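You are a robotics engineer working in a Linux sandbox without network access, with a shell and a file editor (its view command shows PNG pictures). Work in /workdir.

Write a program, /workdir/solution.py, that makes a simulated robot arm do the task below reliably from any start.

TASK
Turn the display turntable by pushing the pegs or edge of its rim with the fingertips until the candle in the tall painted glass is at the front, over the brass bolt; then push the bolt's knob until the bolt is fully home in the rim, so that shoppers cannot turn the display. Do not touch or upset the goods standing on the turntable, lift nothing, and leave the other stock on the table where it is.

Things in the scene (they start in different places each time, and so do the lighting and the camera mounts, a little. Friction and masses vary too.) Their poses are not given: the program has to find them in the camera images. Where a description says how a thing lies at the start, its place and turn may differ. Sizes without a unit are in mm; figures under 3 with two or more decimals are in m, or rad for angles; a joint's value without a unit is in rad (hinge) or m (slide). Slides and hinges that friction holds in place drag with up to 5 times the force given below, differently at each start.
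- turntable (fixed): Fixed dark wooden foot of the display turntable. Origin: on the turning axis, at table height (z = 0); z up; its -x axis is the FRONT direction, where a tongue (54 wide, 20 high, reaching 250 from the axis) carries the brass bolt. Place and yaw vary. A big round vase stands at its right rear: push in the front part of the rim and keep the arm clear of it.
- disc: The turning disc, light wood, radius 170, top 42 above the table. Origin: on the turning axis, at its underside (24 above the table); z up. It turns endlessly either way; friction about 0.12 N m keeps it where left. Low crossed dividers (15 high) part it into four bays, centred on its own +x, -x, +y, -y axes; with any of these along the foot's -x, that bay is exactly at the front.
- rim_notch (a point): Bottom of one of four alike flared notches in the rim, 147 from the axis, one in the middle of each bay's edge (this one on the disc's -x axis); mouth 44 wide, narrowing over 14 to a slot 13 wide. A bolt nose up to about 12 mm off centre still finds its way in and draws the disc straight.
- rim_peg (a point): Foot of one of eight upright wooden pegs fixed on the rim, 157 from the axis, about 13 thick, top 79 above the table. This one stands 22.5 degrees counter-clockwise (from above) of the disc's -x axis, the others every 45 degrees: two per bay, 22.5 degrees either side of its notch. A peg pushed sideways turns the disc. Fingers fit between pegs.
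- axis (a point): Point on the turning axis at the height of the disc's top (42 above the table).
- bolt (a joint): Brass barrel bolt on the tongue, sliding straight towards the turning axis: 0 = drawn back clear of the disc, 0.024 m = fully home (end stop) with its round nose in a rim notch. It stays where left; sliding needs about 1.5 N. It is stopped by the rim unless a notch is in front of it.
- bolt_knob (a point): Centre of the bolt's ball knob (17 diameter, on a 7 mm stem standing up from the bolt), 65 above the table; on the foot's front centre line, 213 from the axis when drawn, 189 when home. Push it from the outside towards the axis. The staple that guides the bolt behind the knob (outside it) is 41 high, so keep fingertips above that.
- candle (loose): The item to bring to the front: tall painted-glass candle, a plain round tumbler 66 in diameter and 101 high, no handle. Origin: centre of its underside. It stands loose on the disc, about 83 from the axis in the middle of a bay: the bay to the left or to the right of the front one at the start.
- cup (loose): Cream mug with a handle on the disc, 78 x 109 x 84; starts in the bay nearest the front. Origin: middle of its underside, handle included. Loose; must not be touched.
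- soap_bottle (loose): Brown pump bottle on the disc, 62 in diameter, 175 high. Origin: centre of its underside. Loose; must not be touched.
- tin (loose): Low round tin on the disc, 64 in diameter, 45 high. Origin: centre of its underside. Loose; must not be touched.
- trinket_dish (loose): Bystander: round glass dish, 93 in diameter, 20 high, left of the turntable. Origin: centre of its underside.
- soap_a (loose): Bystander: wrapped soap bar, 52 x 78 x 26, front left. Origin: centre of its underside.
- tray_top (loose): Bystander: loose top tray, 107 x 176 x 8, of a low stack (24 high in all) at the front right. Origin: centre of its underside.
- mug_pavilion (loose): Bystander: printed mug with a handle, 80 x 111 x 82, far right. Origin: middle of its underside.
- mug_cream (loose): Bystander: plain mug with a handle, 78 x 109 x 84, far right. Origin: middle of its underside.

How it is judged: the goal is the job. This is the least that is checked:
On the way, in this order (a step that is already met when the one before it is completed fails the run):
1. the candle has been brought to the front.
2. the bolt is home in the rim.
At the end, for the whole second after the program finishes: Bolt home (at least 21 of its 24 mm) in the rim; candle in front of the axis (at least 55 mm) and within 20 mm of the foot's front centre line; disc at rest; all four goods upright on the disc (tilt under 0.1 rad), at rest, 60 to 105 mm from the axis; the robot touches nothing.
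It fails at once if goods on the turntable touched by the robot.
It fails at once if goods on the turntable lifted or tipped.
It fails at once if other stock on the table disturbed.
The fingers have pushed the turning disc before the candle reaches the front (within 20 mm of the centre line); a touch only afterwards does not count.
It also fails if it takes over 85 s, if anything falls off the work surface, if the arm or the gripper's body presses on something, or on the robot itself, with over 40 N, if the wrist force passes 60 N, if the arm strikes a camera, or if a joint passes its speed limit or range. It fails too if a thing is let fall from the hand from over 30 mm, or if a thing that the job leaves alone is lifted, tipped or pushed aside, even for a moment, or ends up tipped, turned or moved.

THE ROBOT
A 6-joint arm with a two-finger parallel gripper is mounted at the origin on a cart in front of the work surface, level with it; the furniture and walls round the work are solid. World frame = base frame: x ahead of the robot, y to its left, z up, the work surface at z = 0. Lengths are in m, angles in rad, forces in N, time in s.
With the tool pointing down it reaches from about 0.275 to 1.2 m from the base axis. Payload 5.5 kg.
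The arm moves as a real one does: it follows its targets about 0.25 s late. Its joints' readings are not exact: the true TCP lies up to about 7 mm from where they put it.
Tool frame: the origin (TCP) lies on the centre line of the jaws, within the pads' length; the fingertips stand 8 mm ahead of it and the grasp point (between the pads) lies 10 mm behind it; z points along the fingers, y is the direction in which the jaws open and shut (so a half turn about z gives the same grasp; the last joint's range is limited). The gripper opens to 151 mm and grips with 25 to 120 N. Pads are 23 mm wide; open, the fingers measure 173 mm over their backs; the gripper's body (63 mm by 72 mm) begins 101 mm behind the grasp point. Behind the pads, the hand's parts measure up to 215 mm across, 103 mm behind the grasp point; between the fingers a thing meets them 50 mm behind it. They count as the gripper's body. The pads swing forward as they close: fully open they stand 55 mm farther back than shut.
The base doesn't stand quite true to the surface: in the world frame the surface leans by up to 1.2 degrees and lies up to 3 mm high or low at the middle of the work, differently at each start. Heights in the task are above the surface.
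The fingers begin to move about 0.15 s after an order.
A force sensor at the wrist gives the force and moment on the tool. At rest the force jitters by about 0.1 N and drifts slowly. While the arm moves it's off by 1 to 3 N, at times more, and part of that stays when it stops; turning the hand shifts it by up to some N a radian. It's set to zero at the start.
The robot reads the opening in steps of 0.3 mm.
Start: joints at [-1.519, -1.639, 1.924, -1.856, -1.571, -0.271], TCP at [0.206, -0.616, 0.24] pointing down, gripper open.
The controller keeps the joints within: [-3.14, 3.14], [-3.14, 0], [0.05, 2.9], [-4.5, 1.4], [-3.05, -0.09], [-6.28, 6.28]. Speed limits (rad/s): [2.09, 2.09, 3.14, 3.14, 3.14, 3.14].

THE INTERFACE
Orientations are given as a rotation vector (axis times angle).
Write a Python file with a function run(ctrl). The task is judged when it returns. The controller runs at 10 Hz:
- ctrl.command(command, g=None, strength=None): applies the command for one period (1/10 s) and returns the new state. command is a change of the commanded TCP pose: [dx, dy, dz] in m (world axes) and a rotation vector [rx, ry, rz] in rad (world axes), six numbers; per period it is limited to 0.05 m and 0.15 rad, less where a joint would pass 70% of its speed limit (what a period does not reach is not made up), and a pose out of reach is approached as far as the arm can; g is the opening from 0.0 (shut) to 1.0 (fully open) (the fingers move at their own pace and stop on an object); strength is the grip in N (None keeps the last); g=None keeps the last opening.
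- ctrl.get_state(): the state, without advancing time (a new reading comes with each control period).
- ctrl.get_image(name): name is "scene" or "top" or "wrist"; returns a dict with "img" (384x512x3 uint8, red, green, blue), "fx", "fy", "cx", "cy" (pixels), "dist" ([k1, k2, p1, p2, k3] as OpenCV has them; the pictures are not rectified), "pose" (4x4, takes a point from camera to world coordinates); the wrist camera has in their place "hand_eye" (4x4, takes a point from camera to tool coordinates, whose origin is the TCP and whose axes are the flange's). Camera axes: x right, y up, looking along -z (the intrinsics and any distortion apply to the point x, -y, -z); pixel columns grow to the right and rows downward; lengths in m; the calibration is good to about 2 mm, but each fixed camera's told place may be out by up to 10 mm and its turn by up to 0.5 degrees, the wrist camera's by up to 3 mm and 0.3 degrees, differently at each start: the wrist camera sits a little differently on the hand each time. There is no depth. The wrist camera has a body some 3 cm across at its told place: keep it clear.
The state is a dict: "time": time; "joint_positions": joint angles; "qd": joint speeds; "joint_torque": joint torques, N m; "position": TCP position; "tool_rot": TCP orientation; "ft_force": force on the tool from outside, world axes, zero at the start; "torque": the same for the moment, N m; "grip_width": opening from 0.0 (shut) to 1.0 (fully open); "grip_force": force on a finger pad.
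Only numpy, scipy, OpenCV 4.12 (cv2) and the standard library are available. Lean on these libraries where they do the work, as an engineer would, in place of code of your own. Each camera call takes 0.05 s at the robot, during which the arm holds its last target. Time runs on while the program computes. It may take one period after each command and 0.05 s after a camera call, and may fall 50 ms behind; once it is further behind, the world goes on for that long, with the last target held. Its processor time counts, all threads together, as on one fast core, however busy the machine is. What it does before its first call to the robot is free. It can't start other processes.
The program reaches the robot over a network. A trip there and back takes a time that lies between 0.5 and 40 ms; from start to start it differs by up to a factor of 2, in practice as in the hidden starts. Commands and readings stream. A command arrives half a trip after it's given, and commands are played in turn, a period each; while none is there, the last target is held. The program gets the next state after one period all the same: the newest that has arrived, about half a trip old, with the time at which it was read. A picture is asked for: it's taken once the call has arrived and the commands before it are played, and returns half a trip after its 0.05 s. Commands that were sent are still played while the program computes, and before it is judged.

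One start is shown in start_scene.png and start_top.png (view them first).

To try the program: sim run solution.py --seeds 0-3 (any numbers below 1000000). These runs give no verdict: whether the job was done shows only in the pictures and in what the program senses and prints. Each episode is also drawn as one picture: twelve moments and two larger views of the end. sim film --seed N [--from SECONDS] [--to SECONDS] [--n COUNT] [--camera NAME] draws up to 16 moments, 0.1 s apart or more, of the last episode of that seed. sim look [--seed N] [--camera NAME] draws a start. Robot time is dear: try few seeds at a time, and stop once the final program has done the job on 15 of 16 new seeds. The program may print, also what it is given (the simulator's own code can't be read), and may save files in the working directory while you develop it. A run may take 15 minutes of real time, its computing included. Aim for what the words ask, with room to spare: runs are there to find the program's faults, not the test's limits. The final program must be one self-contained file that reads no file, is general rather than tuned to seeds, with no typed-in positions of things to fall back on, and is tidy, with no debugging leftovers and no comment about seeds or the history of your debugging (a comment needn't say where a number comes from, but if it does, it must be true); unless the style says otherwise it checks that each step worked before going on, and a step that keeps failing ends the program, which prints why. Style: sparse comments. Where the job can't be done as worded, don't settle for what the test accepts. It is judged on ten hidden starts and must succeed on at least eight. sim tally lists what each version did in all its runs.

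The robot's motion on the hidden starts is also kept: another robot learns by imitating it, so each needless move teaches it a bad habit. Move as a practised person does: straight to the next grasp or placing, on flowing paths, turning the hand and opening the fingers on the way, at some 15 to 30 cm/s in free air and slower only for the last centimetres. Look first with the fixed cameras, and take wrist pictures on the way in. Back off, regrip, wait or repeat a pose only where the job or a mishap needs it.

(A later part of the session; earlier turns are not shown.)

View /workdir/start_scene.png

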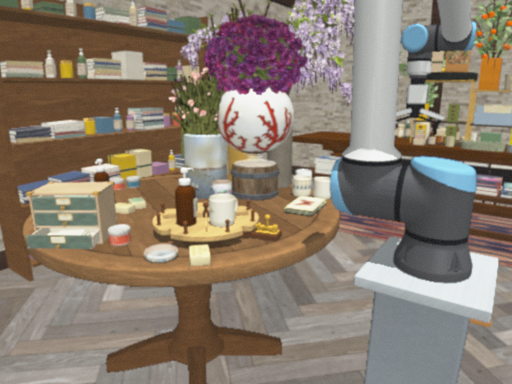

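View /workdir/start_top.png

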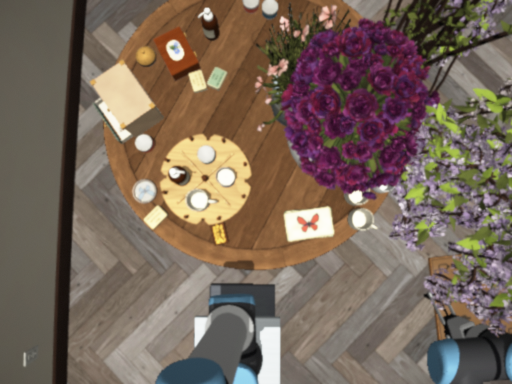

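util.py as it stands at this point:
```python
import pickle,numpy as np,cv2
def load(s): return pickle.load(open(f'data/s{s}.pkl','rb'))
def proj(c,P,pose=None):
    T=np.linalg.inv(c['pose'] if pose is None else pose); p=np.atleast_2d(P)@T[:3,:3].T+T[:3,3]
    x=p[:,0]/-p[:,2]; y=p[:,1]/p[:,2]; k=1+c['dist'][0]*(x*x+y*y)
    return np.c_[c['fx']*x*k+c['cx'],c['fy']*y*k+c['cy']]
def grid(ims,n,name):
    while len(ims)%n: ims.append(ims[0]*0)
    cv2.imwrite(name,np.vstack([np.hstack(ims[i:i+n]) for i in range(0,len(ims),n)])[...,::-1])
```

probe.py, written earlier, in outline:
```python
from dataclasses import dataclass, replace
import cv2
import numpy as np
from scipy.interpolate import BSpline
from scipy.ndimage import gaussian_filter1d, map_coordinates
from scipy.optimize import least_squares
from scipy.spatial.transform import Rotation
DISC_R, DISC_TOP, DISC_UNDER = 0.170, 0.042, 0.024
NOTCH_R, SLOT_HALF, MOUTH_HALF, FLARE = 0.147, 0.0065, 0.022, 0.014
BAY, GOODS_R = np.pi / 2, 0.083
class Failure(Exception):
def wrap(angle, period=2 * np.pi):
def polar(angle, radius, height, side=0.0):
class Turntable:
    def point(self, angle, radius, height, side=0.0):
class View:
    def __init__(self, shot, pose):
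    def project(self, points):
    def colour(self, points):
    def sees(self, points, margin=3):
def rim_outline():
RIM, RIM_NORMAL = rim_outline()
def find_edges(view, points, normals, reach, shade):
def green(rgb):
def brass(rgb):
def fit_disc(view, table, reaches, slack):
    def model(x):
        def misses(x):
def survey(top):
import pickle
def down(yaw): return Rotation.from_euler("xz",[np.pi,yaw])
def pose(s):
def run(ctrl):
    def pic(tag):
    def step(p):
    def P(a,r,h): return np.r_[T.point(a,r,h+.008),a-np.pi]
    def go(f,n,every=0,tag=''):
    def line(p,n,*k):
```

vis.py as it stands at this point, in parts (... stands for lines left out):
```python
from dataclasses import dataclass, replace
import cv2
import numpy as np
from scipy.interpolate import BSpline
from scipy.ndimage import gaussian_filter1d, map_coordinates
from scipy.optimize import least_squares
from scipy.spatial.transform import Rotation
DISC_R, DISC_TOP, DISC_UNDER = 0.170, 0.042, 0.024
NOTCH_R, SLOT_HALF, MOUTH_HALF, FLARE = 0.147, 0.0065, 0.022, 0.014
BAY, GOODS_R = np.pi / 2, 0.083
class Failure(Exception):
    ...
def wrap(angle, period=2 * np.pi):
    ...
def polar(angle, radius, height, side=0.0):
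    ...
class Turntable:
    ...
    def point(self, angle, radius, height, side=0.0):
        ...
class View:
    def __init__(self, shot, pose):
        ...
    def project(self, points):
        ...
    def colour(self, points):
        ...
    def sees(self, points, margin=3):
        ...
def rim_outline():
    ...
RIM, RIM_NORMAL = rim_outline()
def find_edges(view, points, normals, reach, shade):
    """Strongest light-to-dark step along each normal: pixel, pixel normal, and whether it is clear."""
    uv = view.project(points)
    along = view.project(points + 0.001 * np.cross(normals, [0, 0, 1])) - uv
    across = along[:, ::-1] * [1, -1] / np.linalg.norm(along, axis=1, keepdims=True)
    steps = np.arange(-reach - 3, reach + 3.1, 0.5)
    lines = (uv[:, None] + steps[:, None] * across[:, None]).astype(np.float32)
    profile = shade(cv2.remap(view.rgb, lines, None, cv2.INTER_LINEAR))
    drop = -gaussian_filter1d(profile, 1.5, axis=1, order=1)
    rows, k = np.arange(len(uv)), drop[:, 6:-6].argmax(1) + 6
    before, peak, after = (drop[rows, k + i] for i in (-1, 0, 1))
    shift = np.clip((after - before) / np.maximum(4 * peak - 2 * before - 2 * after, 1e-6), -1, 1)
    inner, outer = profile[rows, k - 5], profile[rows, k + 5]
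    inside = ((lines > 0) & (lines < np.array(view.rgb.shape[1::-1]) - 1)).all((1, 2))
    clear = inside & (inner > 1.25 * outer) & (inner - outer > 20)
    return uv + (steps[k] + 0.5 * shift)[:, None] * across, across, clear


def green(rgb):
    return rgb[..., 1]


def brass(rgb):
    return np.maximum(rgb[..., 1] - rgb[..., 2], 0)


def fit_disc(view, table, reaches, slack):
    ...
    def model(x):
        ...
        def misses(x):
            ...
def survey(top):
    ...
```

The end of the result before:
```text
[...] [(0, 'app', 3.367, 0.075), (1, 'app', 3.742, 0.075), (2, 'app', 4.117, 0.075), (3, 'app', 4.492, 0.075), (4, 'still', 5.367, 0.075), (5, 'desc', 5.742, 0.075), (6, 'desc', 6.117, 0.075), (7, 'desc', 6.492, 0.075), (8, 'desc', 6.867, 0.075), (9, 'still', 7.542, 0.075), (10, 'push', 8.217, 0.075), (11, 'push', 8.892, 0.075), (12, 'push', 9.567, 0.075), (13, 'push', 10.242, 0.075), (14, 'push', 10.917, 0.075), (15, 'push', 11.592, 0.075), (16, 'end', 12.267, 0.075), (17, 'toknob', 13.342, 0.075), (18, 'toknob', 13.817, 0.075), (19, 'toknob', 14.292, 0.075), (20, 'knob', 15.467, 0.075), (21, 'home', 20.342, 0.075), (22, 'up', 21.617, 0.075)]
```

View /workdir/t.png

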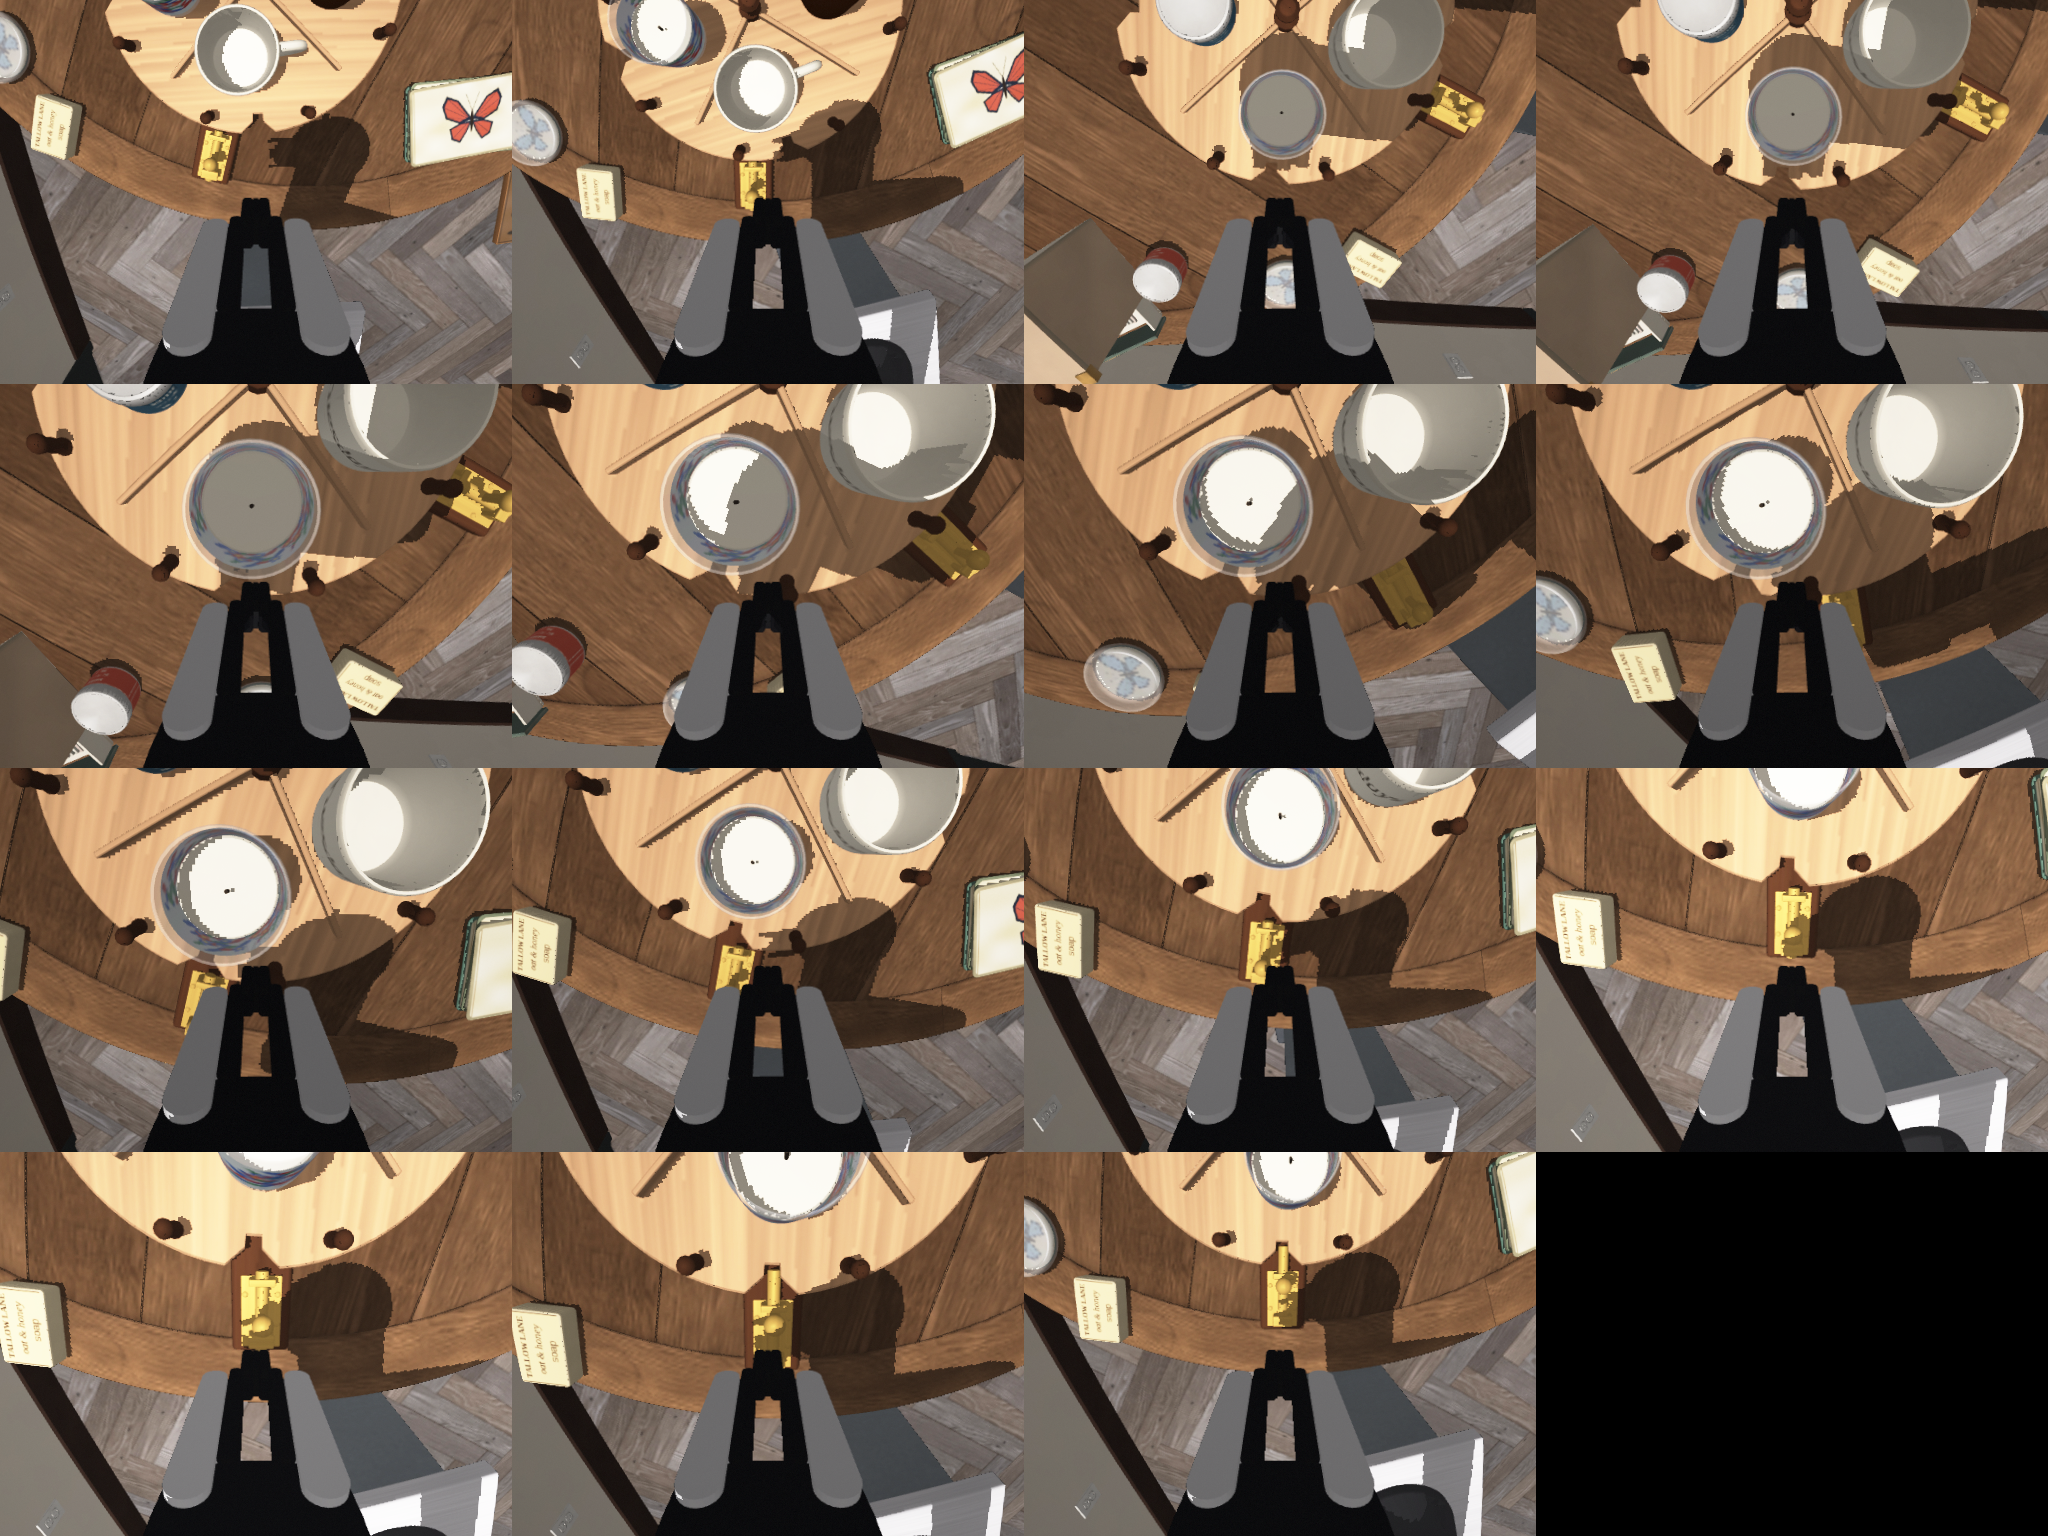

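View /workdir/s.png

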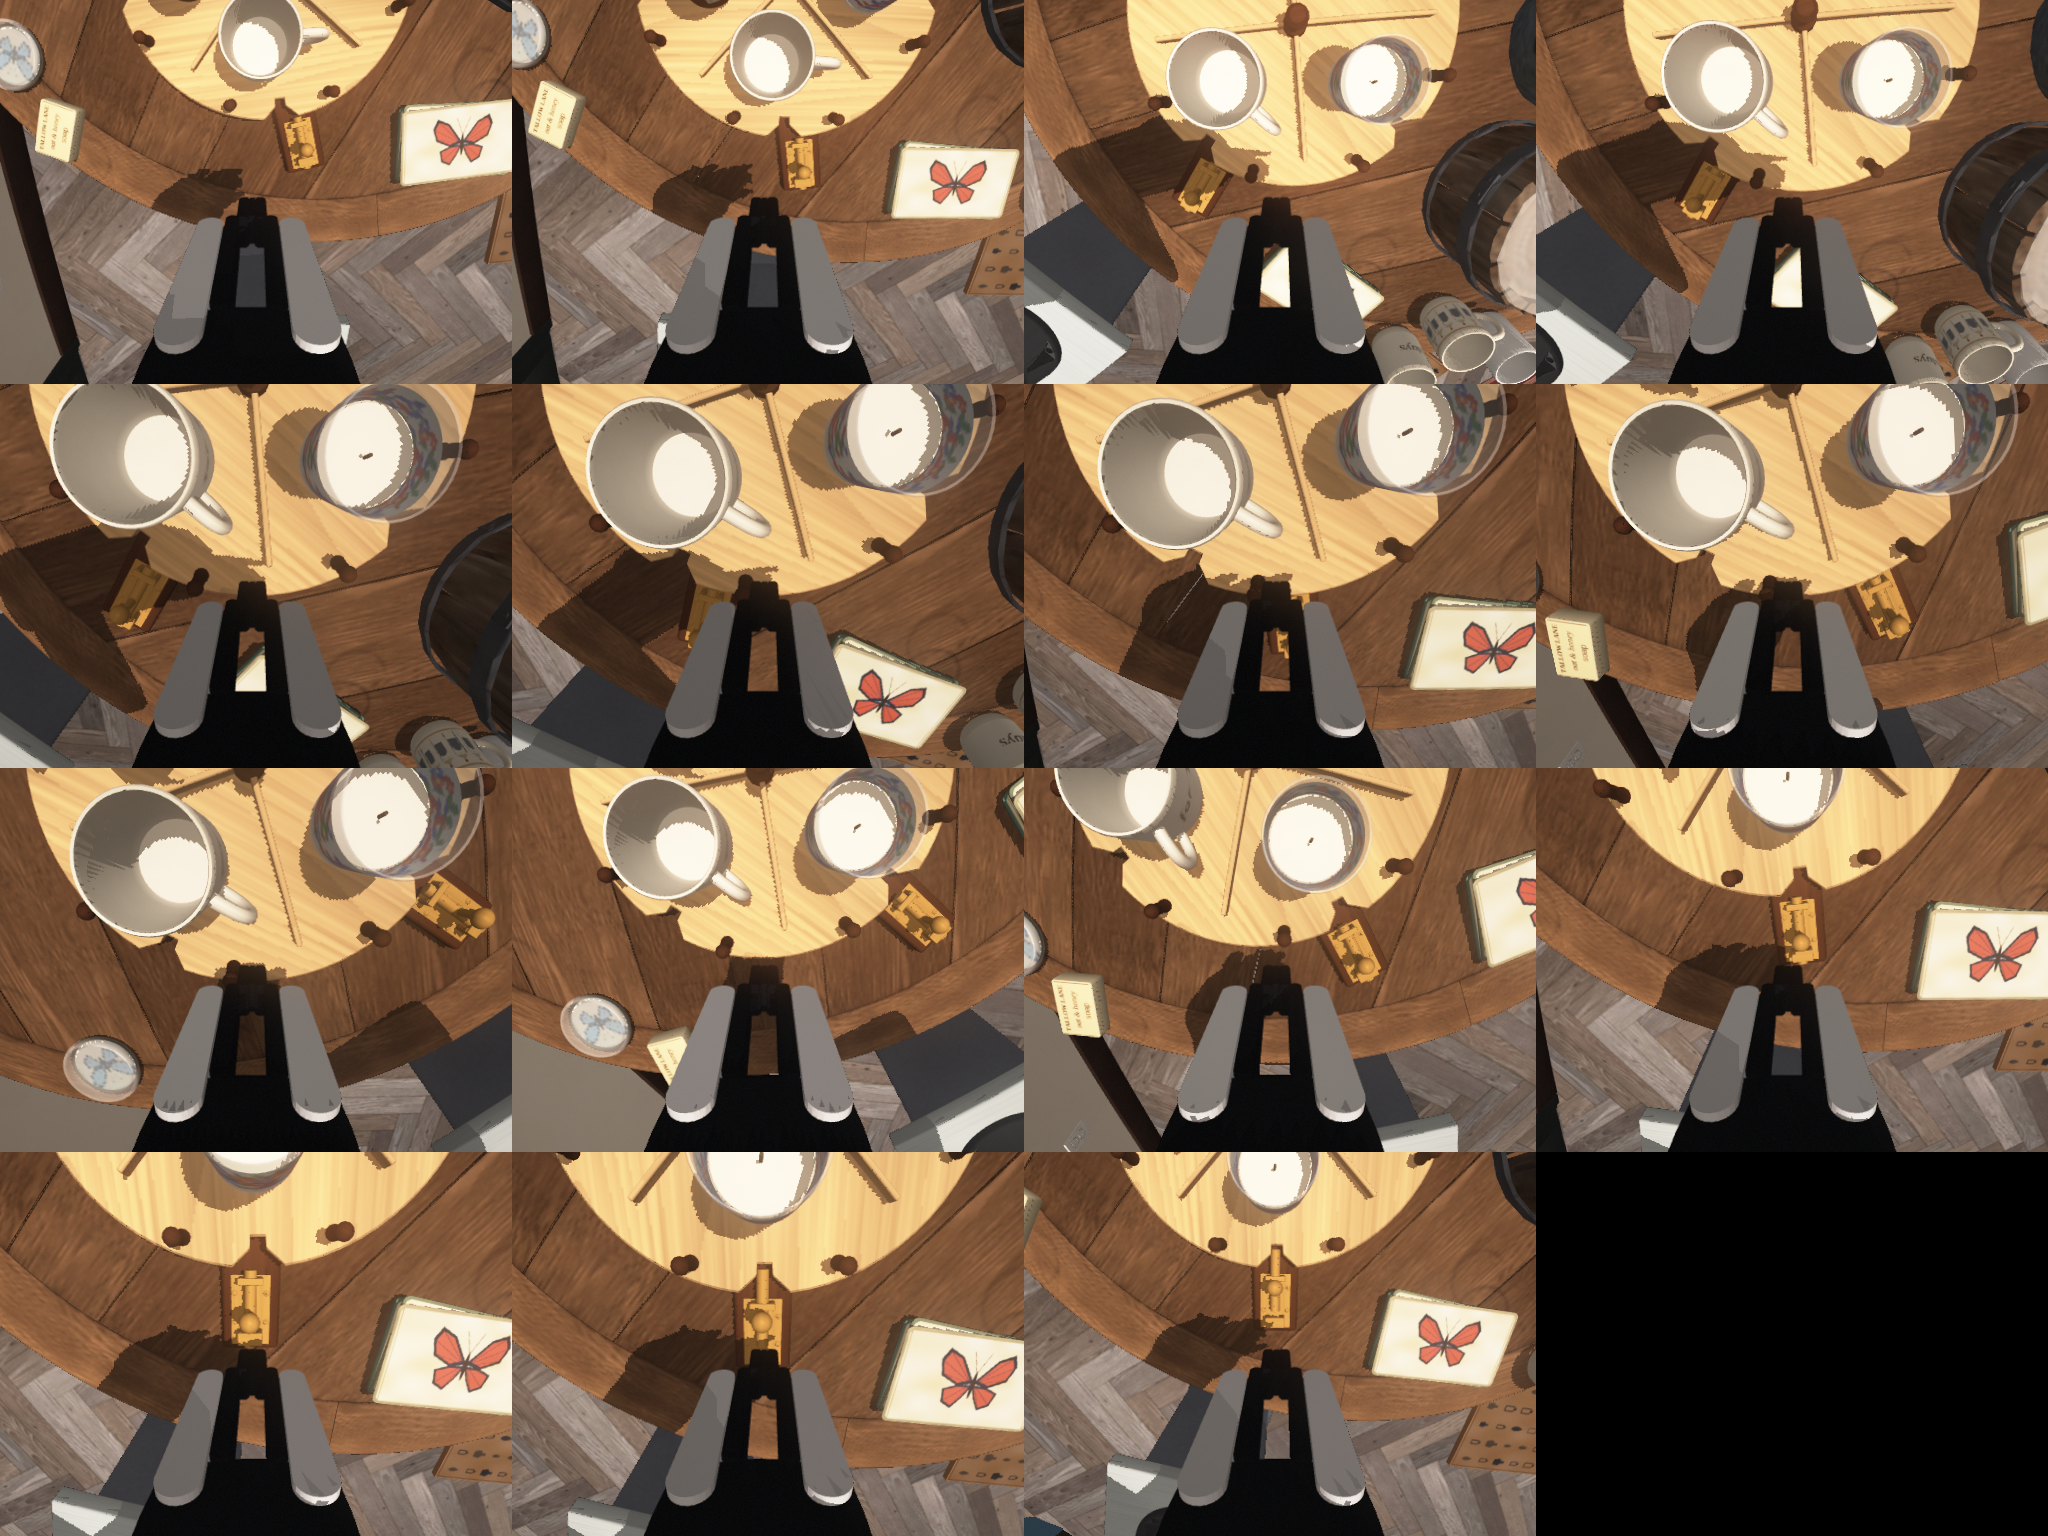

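```bash
cd /workdir; python3 - <<'E'
s=open('vis.py').read()
s=s.replace('''    clear = inside & (inner > 1.25 * outer) & (inner - outer > 20)''','''    clear = inside & (inner - outer > 0.3)''')
s=s.replace('''def green(rgb):
    return rgb[..., 1]''','''def green(rgb):
    return np.log(rgb[..., 1] + 10)''')
s=s.replace("np.maximum(rgb[..., 1] - rgb[..., 2], 0)","(rgb[..., 1] - rgb[..., 2]) / (rgb[..., 0] + 10)")
open('vis.py','w').write(s)
E
cat > an.py <<'E'
from util import *; from vis import *; from probe import pose
import time
np.set_printoptions(precision=1,suppress=True,linewidth=200)
for f,o in (('0.49858','t.png'),('0.51649','s.png')):
    log,pics,T,T0=pickle.load(open(f'data/p_{f}.pkl','rb')); T=Turntable(**T); T.lean*=0
    ims=[]
    for i,(tag,a,im,b) in enumerate(pics):
        if tag=='push': continue
        t=replace(T,bay=T.front) if i>15 else T
        out=[]
        for st in (a,b):
            v=View(im,pose(st)@im['hand_eye']); t0=time.process_time()
            r,n=fit_disc(v,t,(12,5,3),np.array([.01,.01,.005,.005,.005,.03]))
            out+=[n,r.origin*1e3,np.degrees(np.r_[r.lean,r.bay-r.front])]
        print(i,tag,(b['position']-a['position'])*1e3,*out,round(time.process_time()-t0,3))
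        if i in(4,9,16,20,21):
            I=cv2.resize(im['img'],None,fx=2,fy=2)
            pl=r.point(r.front,np.linspace(.18,.245,6)[:,None],.023,np.array([-.018,.018])).reshape(-1,3)
            for p in v.project(np.vstack([r.point(r.bay,RIM[:,0],DISC_TOP,RIM[:,1]),pl,r.point(r.bay+np.pi/8+np.arange(8)*np.pi/4,.157,.072),r.point(r.front,np.array([.189,.213]),.065),r.point(r.front,np.array([.15,.174]),.033)])): cv2.circle(I,tuple(((p+.5)*2).astype(int)),2,(0,0,255),-1)
            ims.append(I[:500])
            if i==21: ims.append(cv2.resize(np.repeat(np.clip(brass(v.rgb)*400,0,255).astype('u1')[...,None],3,2),None,fx=2,fy=2)[:500])
    grid(ims,2,o)
E
python3 an.py
```

View /workdir/t.png

View /workdir/s.png

```text
0 app [ 5.4  4.9 -1.2] 57 [659.4  32.    8.7] [ -0.    3.7 -71.9] 56 [665.   29.8   8.1] [ -0.    3.2 -73.8] 0.017
1 app [11.6  8.7 -2.6] 55 [659.6  34.1  11.5] [  1.   -0.  -70.8] 57 [668.6  28.6   9.1] [  0.8  -0.  -75.5] 0.016
2 app [14.2 10.9 -3.3] 69 [662.   34.2  12.3] [  0.1   0.  -70.4] 69 [668.7  33.8   9. ] [  0.1   0.  -76. ] 0.017
3 app [11.4  8.9 -2.8] 68 [665.4  33.6  11.6] [  0.3   0.3 -70.9] 67 [666.9  37.9   8.8] [  0.4   0.3 -75.6] 0.016
4 still [ 0.1  0.1 -0. ] 51 [666.3  35.4  10.7] [  0.5  -0.5 -72.3] 51 [666.4  35.3  10.7] [  0.6  -0.3 -72.3] 0.017
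5 desc [-0.1  0.  -2.3] 52 [666.5  35.2  10.9] [  1.3  -0.1 -72.2] 52 [666.4  35.2   8.7] [  1.2  -0.1 -72.2] 0.016
6 desc [-0.3  0.1 -5.9] 52 [666.6  35.2  12.5] [  0.3  -0.3 -72.3] 53 [666.4  35.2   6.7] [  0.6  -0.  -72.2] 0.017
7 desc [-0.4  0.1 -6.4] 46 [666.8  35.7  12.6] [ -0.3   0.1 -72.8] 45 [666.7  35.    6.9] [  0.2   0.6 -72.3] 0.017
8 desc [-0.2  0.1 -3.8] 42 [666.7  35.6  11.5] [ -0.2   0.1 -72.8] 42 [666.4  35.6   7.7] [ -0.2   0.1 -72.8] 0.015
9 still [-0. -0. -0.] 39 [665.7  34.    8.7] [  3.4  -0.9 -72.9] 40 [666.2  34.1   9.1] [  2.6  -0.4 -72.6] 0.016
16 end [-0. -0. -0.] 45 [663.8  30.2   9.6] [ 1.3  0.8 -2.6] 45 [663.8  30.2   9.6] [ 1.3  0.8 -2.5] 0.017
17 toknob [-3.8  3.3  0.1] 52 [664.3  30.3  10.3] [ 2.   0.5 -2.8] 54 [660.4  31.9  10.2] [ 1.3  1.3 -3. ] 0.017
18 toknob [-6.5  5.7 -0.9] 54 [664.   31.4   8. ] [ 2.3  3.1 -2.3] 54 [656.7  33.    7.3] [ 2.4  2.9 -3.5] 0.015
19 toknob [-3.2  2.8 -0.4] 49 [661.5  33.    5.4] [ 2.   3.9 -2.2] 49 [657.8  33.4   5. ] [ 2.   3.8 -2.8] 0.016
20 knob [ 0.  -0.  -0.2] 46 [660.   33.3   3.9] [ 2.2  4.1 -2.5] 46 [660.1  33.2   3.7] [ 2.2  4.1 -2.5] 0.016
21 home [-0.7  0.2 -0. ] 48 [662.3  32.6   6.9] [ 1.5  2.9 -0.4] 48 [661.5  32.9   6.7] [ 1.7  3.  -0.4] 0.016
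22 up [-0.2  0.   0.7] 51 [660.5  33.4   6.6] [ 1.6  3.5 -0.4] 51 [660.2  33.5   7.1] [ 1.7  3.6 -0.4] 0.017
0 app [ 2.9 -1.5 -1.1] 51 [695.   18.8   6.6] [-0.2  0.2 82.6] 57 [696.   21.8   1.9] [-1.   3.9 83.5] 0.017
1 app [ 6.5 -6.6 -2.8] 56 [692.7  18.1   4.9] [ 0.   3.5 81.5] 56 [698.7  21.3   2.3] [-0.   3.4 84.2] 0.017
2 app [ 7.9 -8.2 -3.4] 61 [693.7  17.6   6.3] [ 0.1  0.7 81.2] 63 [698.8  19.1   2.3] [ 0.3  2.3 84.4] 0.016
3 app [ 6.3 -6.7 -2.8] 67 [694.4  17.    5.9] [ 0.1  0.6 81.5] 67 [697.1  16.8   3.2] [ 0.1  0.7 84.1] 0.016
4 still [ 0.1 -0.1 -0. ] 64 [696.2  16.1   5.2] [-0.3  2.  82.6] 64 [696.2  16.1   5.1] [-0.3  2.  82.6] 0.016
5 desc [ 0.3 -0.4 -2.4] 64 [695.7  16.4   5.5] [-0.4  1.5 82.7] 64 [696.4  15.8   3.3] [-0.3  2.1 82.6] 0.016
6 desc [ 0.7 -1.  -6.1] 62 [696.1  16.4   6.8] [-0.2  1.9 82.5] 62 [696.8  15.3   0.6] [-0.2  1.9 82.5] 0.015
7 desc [ 0.7 -1.1 -6.7] 60 [696.2  15.6   6.8] [ 1.1  1.3 81.9] 59 [696.9  14.5   0.1] [ 1.1  1.3 81.9] 0.016
8 desc [ 0.4 -0.6 -3.6] 56 [696.7  14.9   5.7] [ 1.2  1.4 81.7] 56 [697.1  14.3   2.1] [ 1.2  1.4 81.7] 0.016
9 still [ 0.  0. -0.] 53 [696.7  15.    4.1] [ 0.9  1.3 81.9] 53 [696.7  15.    4.1] [ 0.9  1.2 81.9] 0.017
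16 end [0. 0. 0.] 47 [699.1  21.    4.2] [0.6 0.3 1.1] 47 [699.1  21.    4.2] [0.6 0.3 1.1] 0.017
17 toknob [-5.4 -8.6  0.3] 59 [699.3  21.7   4.7] [0.4 0.8 0.9] 59 [698.2  19.5   4.9] [0.4 0.8 3.6] 0.019
18 toknob [ -9.5 -15.5  -0.3] 57 [698.7  21.    1.2] [-1.9  4.4  0.4] 54 [691.4  19.4   3.7] [0.  0.2 4.4] 0.017
19 toknob [-5.4 -8.2 -0.3] 49 [696.7  17.4   1.3] [-0.2  4.3  0.4] 49 [689.2  19.4   1.3] [-0.2  4.1  3. ] 0.016
20 knob [ 0.   0.  -0.2] 46 [692.3  17.1  -2.3] [-1.4  5.4  1.6] 46 [692.5  17.1  -2.2] [-1.3  5.2  1.6] 0.018
21 home [-0.8 -0.2 -0. ] 50 [695.1  17.6   1.8] [-0.3  3.6 -0.2] 50 [694.4  17.4   1.8] [-0.4  3.6 -0.2] 0.015
22 up [-0.2 -0.   0.7] 52 [693.6  17.6   1.8] [-0.8  3.8 -0.1] 52 [693.4  17.6   2.4] [-0.9  3.8 -0.1] 0.017
```

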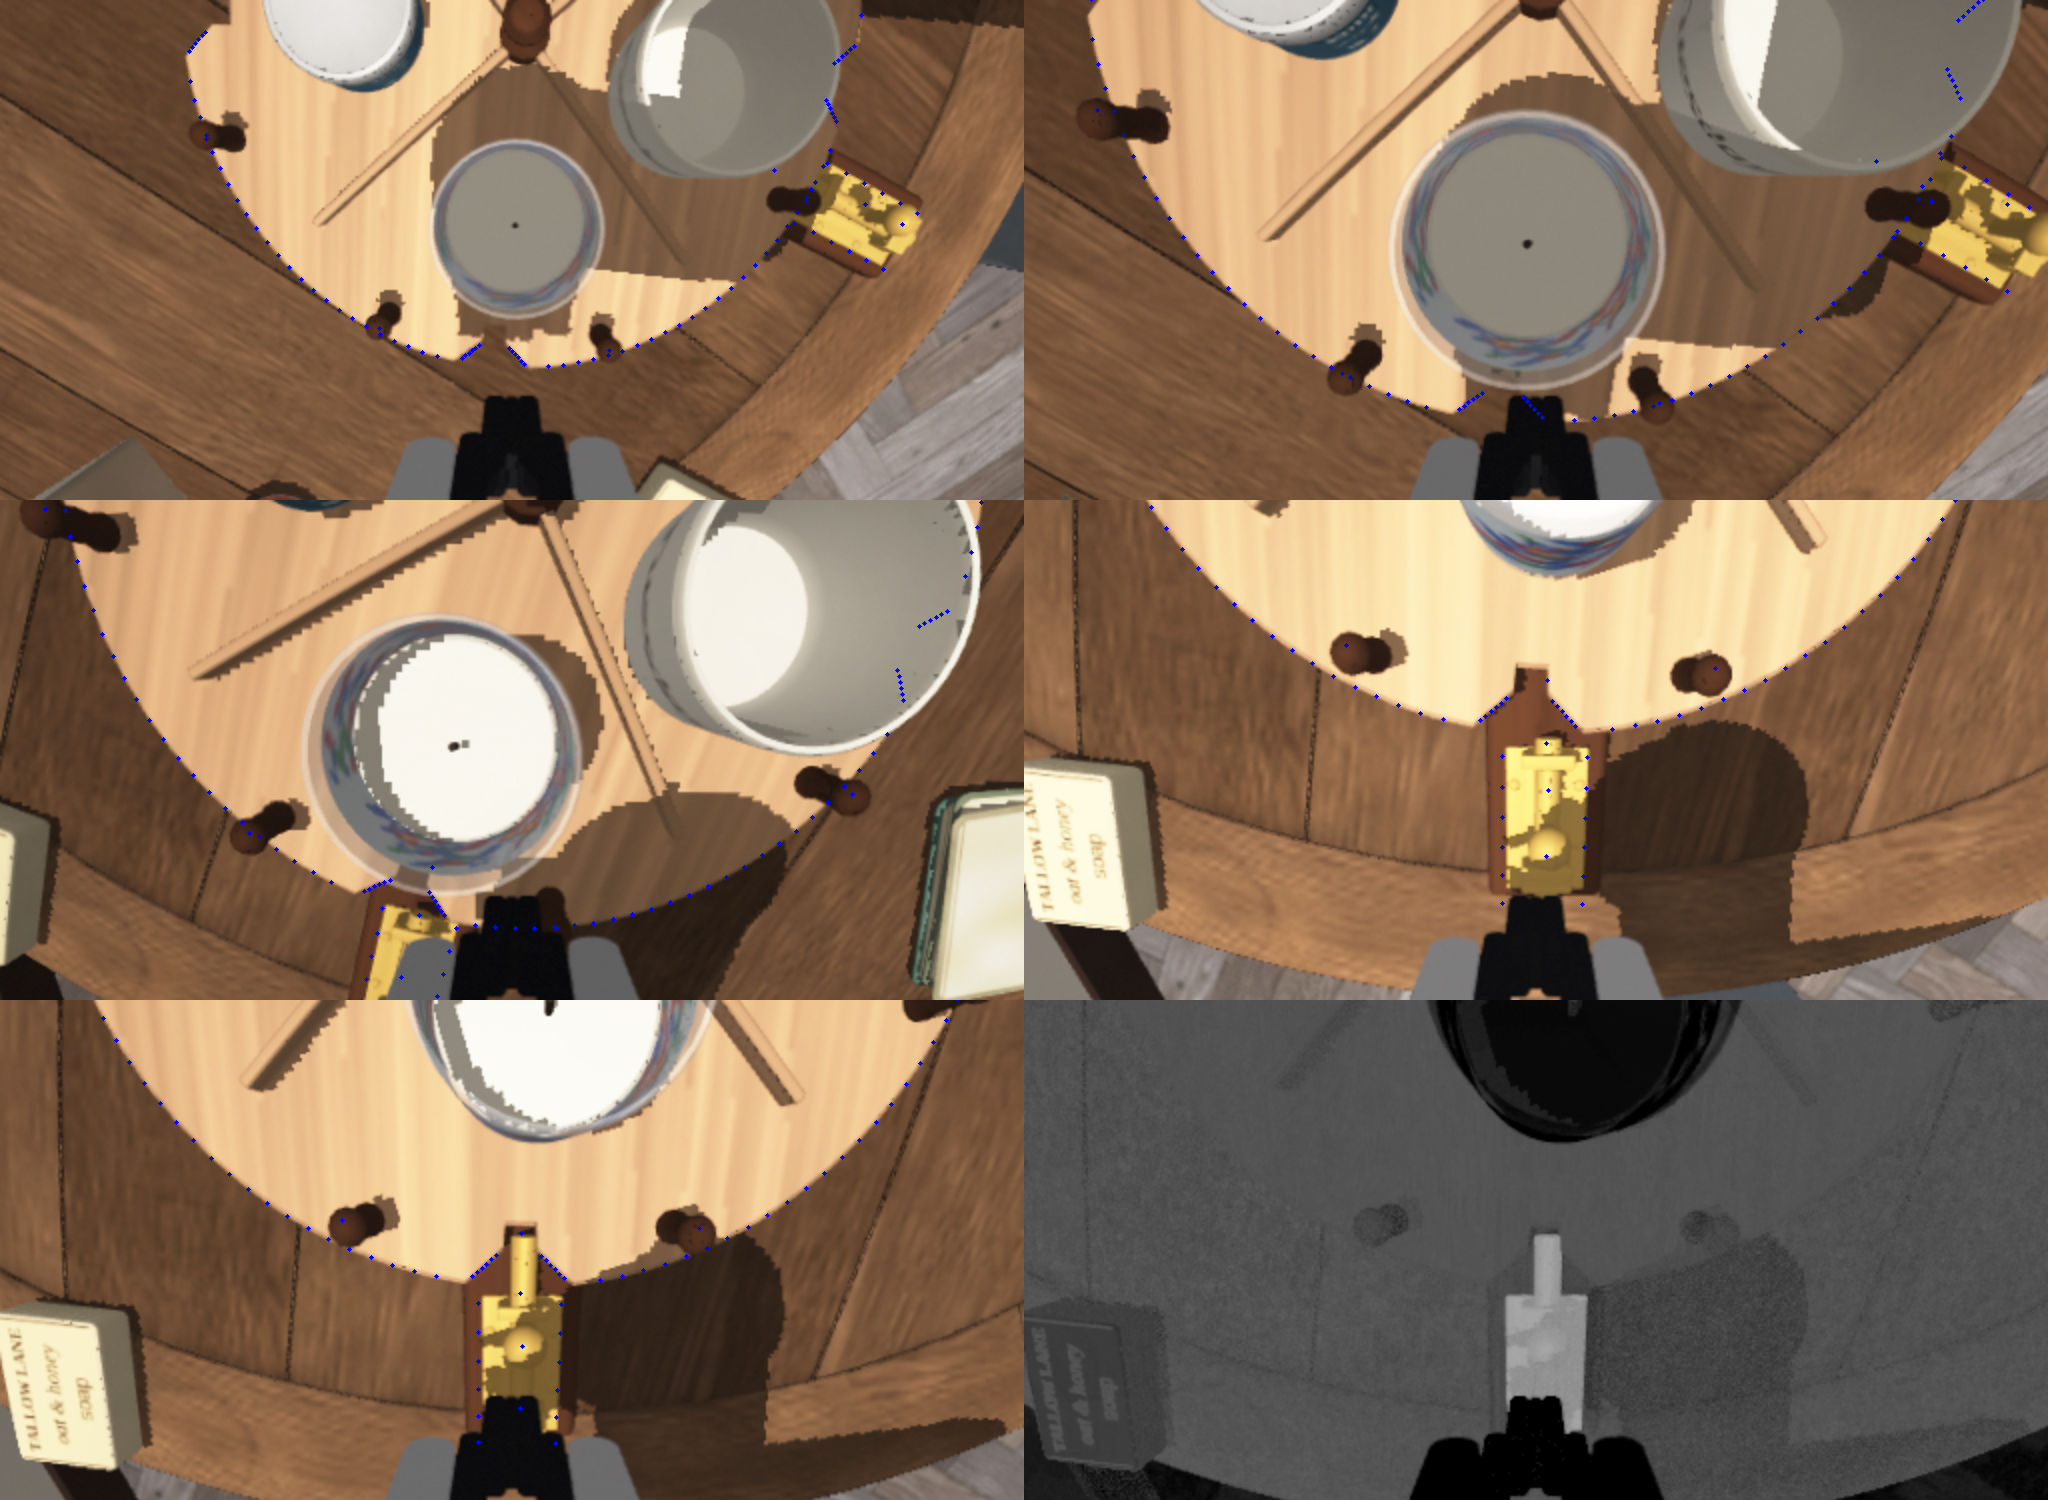

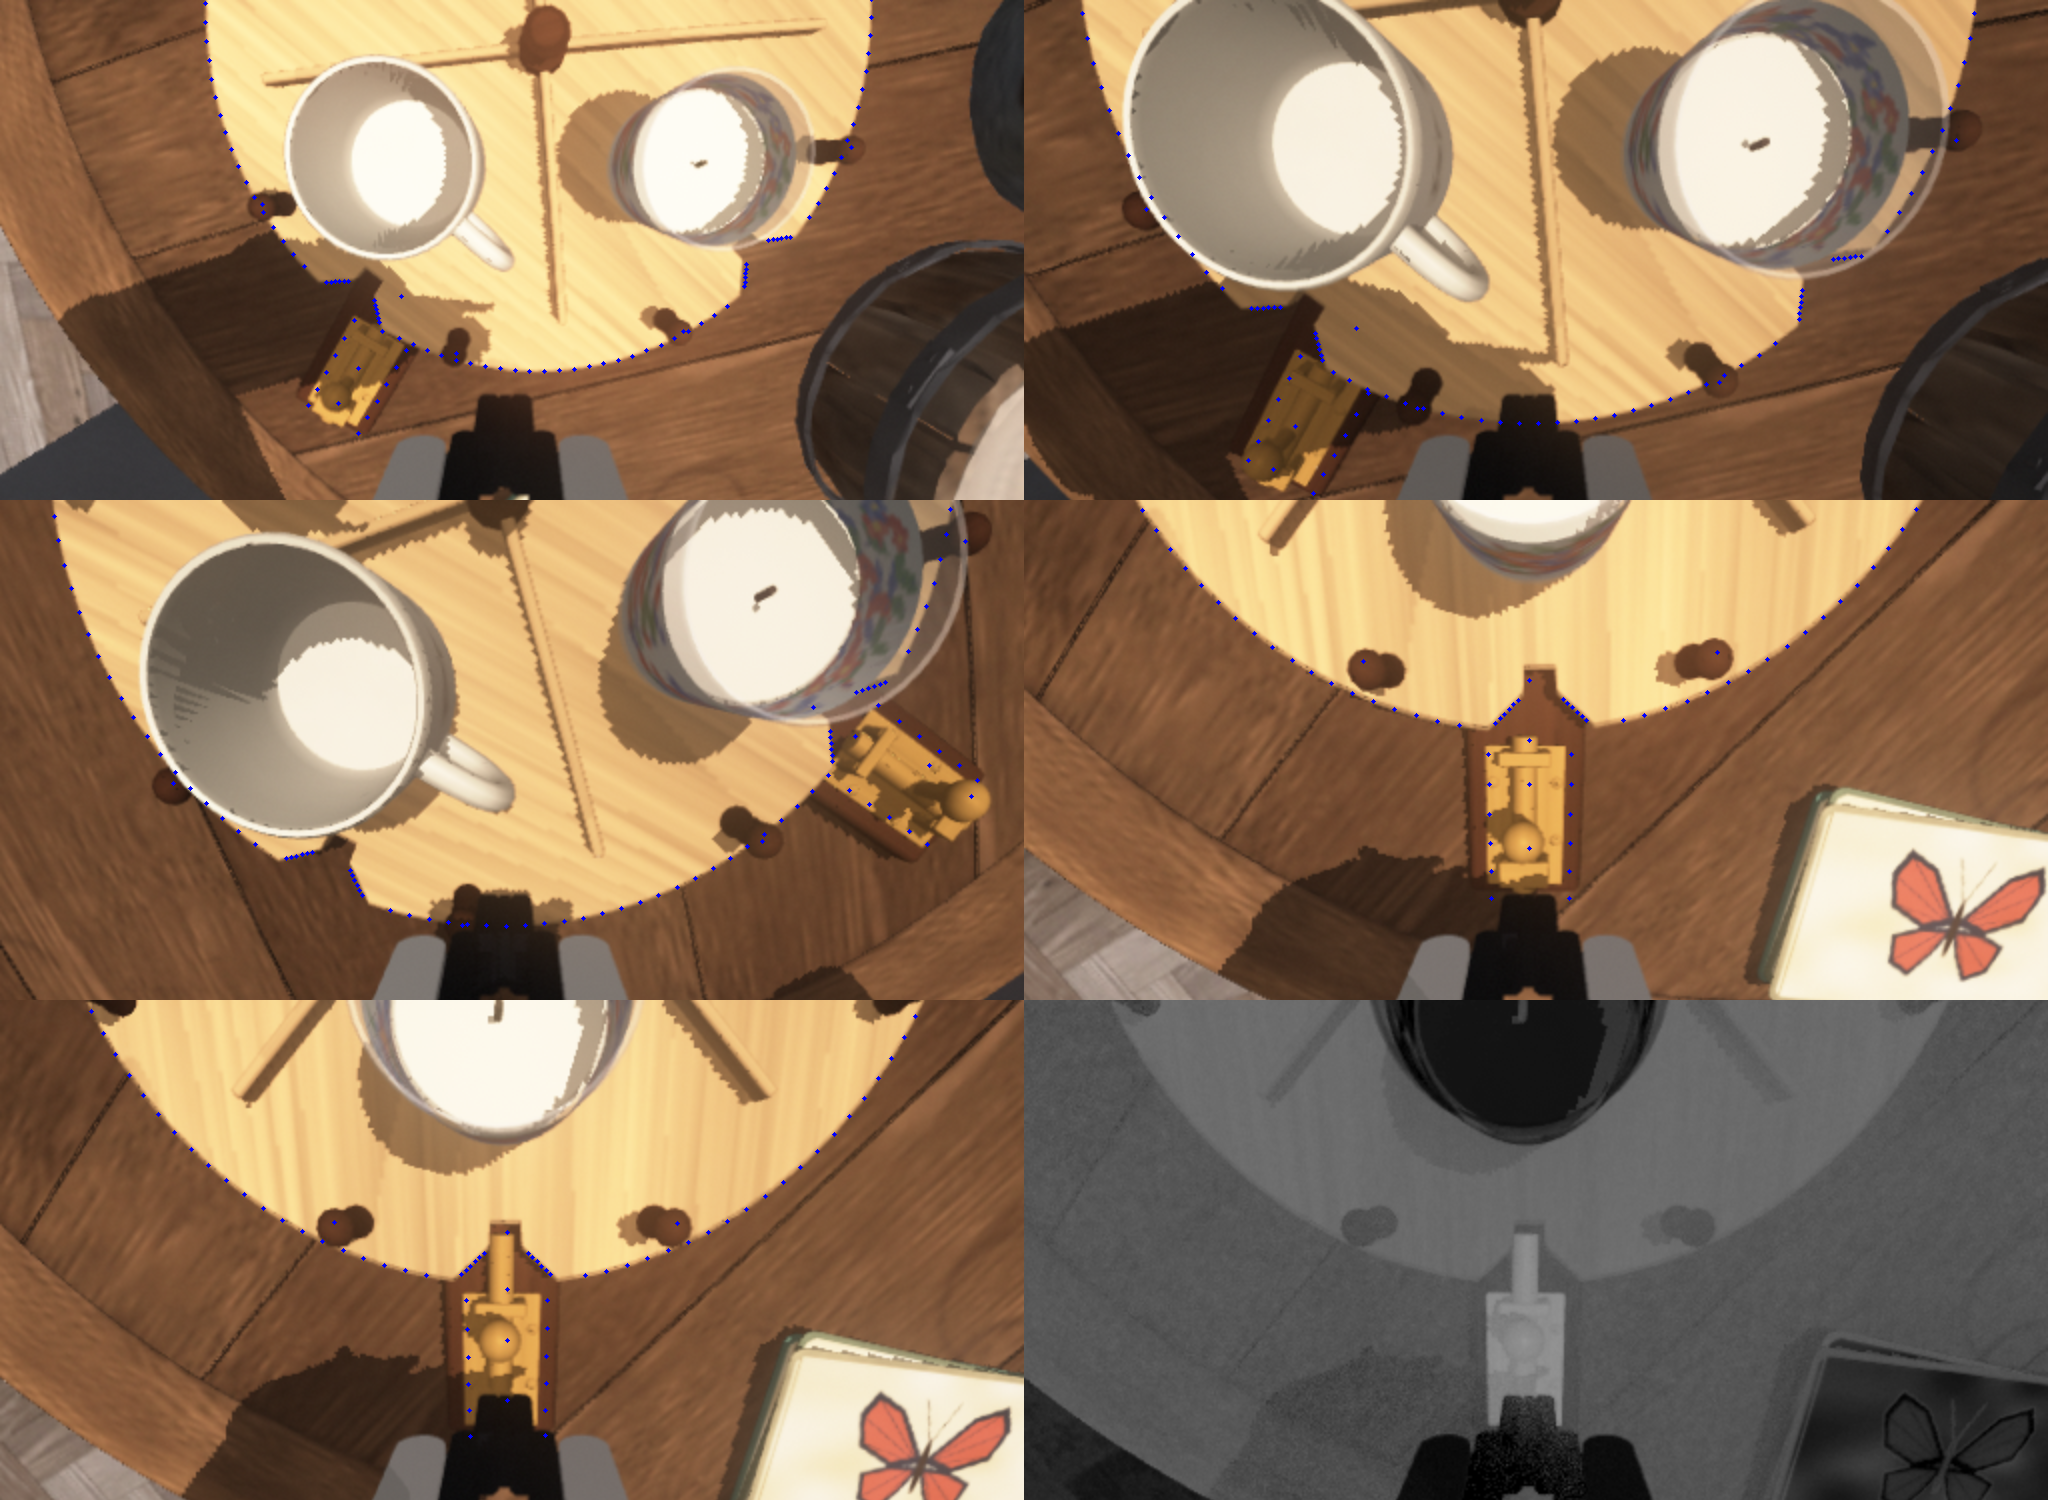

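```bash
cd /workdir; cat > an2.py <<'E'
from util import *; from vis import *; from probe import pose
import vis
np.set_printoptions(precision=1,suppress=True,linewidth=200)
R0,N0=RIM.copy(),RIM_NORMAL.copy(); m=np.abs(np.hypot(*R0.T)-.17)<1e-6
for f in ('0.49858','0.51649'):
    log,pics,T,T0=pickle.load(open(f'data/p_{f}.pkl','rb')); T=Turntable(**T); T.lean*=0
    for i,(tag,a,im,b) in enumerate(pics):
        if tag=='push': continue
        t=replace(T,bay=T.front) if i>15 else T
        w=0.047/(b['time']-a['time']); v=View(im,(w*pose(a)+(1-w)*pose(b))@im['hand_eye'])
        vis.RIM,vis.RIM_NORMAL=R0,N0
        r0,n0=fit_disc(v,t,(12,5,3),np.array([.01,.01,.005,1e-5,1e-5,.03]))
        vis.RIM,vis.RIM_NORMAL=R0[m],N0[m]
        r,n=fit_disc(v,r0,(3,3),np.array([.01,.01,.005,1e-5,1e-5,.03]))
        print(i,tag,n0,r0.origin*1e3,n,r.origin*1e3,np.degrees(r.bay-r.front).round(1))
        if i>=20:
            e,_,c=find_edges(v,r.point(r.bay,R0[24:36,0],DISC_TOP,R0[24:36,1]),polar(r.bay,N0[24:36,0],0.,N0[24:36,1]),3,green)
            xy=cv2.undistortPoints(e[:,None],np.array([[im['fx'],0,im['cx']],[0,im['fy'],im['cy']],[0,0,1]]),im['dist'])[:,0]
            d=np.c_[xy,np.ones(12)]@v.axes.T; P=v.eye+d*((r.origin[2]+DISC_TOP-v.eye[2])/d[:,2:])-r.origin
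            P=polar(-r.bay,P[:,0],0.,P[:,1])[:,:2]; print('   ',((P-R0[24:36])*N0[24:36]).sum(1)*1e3)
    L=[(p,s) for p,s in log if 7.6<s['time']<12.2]
    print(np.array([[np.degrees(p[3]),*(pose(s)[:3,:3].T@s['ft_force'])] for p,s in L[::2]]).T)
E
python3 an2.py
```

```text
0 app 54 [663.3  31.1  11.4] 41 [662.9  31.1  10.8] -72.5
1 app 55 [663.4  32.3  11.7] 43 [663.3  32.5  11.7] -72.4
2 app 69 [664.6  34.1  11.5] 50 [664.4  34.3  11.5] -72.4
3 app 73 [665.8  35.3  10.8] 51 [665.6  35.5  10.9] -72.5
4 still 52 [666.5  35.5  10.9] 37 [666.6  35.5  10.8] -72.5
5 desc 56 [666.6  35.3  10.8] 37 [666.5  35.6  10.5] -72.4
6 desc 51 [666.6  35.   11.1] 37 [666.6  35.7   9.9] -72.2
7 desc 41 [666.5  35.4  10.5] 37 [666.6  35.7  10. ] -74.5
8 desc 41 [666.5  35.6   9.7] 36 [666.5  35.5   9.9] -72.8
9 still 37 [666.6  35.4  10.3] 35 [666.6  35.5  10.2] -72.8
16 end 42 [663.7  31.4  10.4] 37 [663.1  31.6   9.6] -1.9
17 toknob 47 [662.1  32.   10.2] 41 [661.9  32.2   9.8] -2.7
18 toknob 48 [661.4  32.5   9.6] 38 [661.7  32.4  10.3] -3.0
19 toknob 43 [662.4  32.4  10.3] 37 [662.2  32.5   9.9] -1.9
20 knob 40 [662.6  32.4  10. ] 34 [662.4  32.4   9.4] -1.9
    [-1.9 -1.6 -2.2 -1.6 -2.3 -2.3 -0.4 -0.3 -0.2 -0.1 -0.2 -0.3]
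21 home 43 [663.   32.5  10. ] 38 [662.8  32.6   9.7] 0.2
    [-2.1 -1.7 -2.  -1.7 -2.1 -1.9 -0.2 -0.1 -0.4 -0.3 -0.2 -0.2]
22 up 45 [662.4  32.7  11.3] 39 [662.1  32.8  10.5] 0.1
    [-1.6 -1.6 -1.7 -1.7 -1.8 -2.  -0.2 -0.5 -0.4 -0.4 -0.4 -0.4]
[[-84.3 -82.9 -80.2 -76.3 -71.6 -66.  -59.9 -53.3 -46.5 -39.6 -32.7 -26.2 -20.  -14.5  -9.7  -5.9  -3.1  -1.7  -1.5  -1.5]
 [ -0.2  -0.2   0.1   0.1   1.2  -1.2  -0.3  -0.5  -1.3  -0.3  -2.5  -1.8  -0.6   0.4  -1.6  -1.5  -2.   -1.3  -1.1  -0.7]
 [ -0.2  -0.3   0.3   0.3   0.1  -4.7   0.2  -0.7  -0.6  -0.7  -0.2  -1.3  -1.   -0.1   0.1   0.1  -0.3  -0.3  -0.4  -0.4]
 [  0.3   0.1   0.2  -0.3   1.    4.1  -0.3   0.5  -0.1  -0.2  -0.    0.    0.5  -0.9   0.1  -0.3   0.2   0.2  -0.1   0.4]]
0 app 50 [696.2  19.9   6.3] 42 [696.   19.8   5.9] 83.1
1 app 52 [696.   19.3   5.7] 43 [696.   19.3   5.9] 82.4
2 app 60 [695.7  18.3   5.6] 43 [695.8  18.2   6. ] 82.5
3 app 66 [695.1  17.    4.8] 47 [694.9  16.9   4.8] 82.7
4 still 58 [695.1  16.2   4.7] 46 [694.9  16.1   4.8] 82.7
5 desc 58 [695.   16.1   4.3] 46 [694.9  16.    4.4] 82.8
6 desc 57 [695.   16.1   4.1] 45 [694.9  15.9   4.2] 82.8
7 desc 53 [695.1  16.    3.9] 39 [695.   15.9   4. ] 82.6
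8 desc 50 [695.1  15.9   4. ] 38 [695.  16.   4.] 82.7
9 still 47 [695.2  16.1   4. ] 35 [695.  16.   4.] 82.7
16 end 49 [699.   21.5   4.3] 37 [698.9  21.7   4.3] 1.6
17 toknob 60 [698.6  20.9   5. ] 42 [698.4  21.1   4.9] 1.5
18 toknob 56 [696.2  19.9   4.3] 39 [696.5  20.3   5.3] 1.4
19 toknob 42 [695.8  18.6   5.9] 38 [695.5  18.5   5.1] 2.1
20 knob 40 [695.6  18.    5.2] 34 [695.5  17.9   4.9] 1.2
    [-0.3 -0.1 -0.2 -0.9 -0.2 -0.1 -2.2 -2.1 -2.2 -2.  -2.  -2.5]
21 home 43 [695.7  18.    4.8] 37 [695.6  17.9   4.6] -0.4
    [-0.1 -0.2 -0.2 -1.1 -0.9 -0.2 -2.2 -1.8 -2.5 -2.  -2.1 -2.1]
22 up 46 [695.6  18.2   6.4] 40 [695.5  18.3   6.2] 0.3
    [-1.5 -1.2 -1.6 -1.7 -1.7 -1.6 -0.4 -0.2 -0.3 -0.4 -0.3 -0.5]
[[ 47.9  46.3  43.3  39.   33.7  27.5  20.6  13.3   5.7  -2.   -9.7 -17.  -23.8 -30.  -35.4 -39.6 -42.7 -44.3 -44.5 -44.5 -44.5]
 [  0.4  -0.1   0.9   0.4   0.7   0.3   0.9   0.   -0.7   1.2  -0.3   1.    0.    1.   -1.8  -0.2  -0.4   0.3   0.1   0.7   0.4]
 [ -0.5  -0.4  -0.3  -0.4  -1.    2.7   0.5   0.1  -0.3   0.5   0.8   1.2   0.4   0.5  -0.2   1.2   0.4   0.4   0.2   0.7   0.7]
 [ -0.3  -0.4  -0.4  -0.4   0.5   1.4   0.8   1.3   0.6  -0.4   0.1  -1.4  -0.3   0.2  -0.4  -1.   -0.6  -0.2  -0.5  -0.5  -0.5]]
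```

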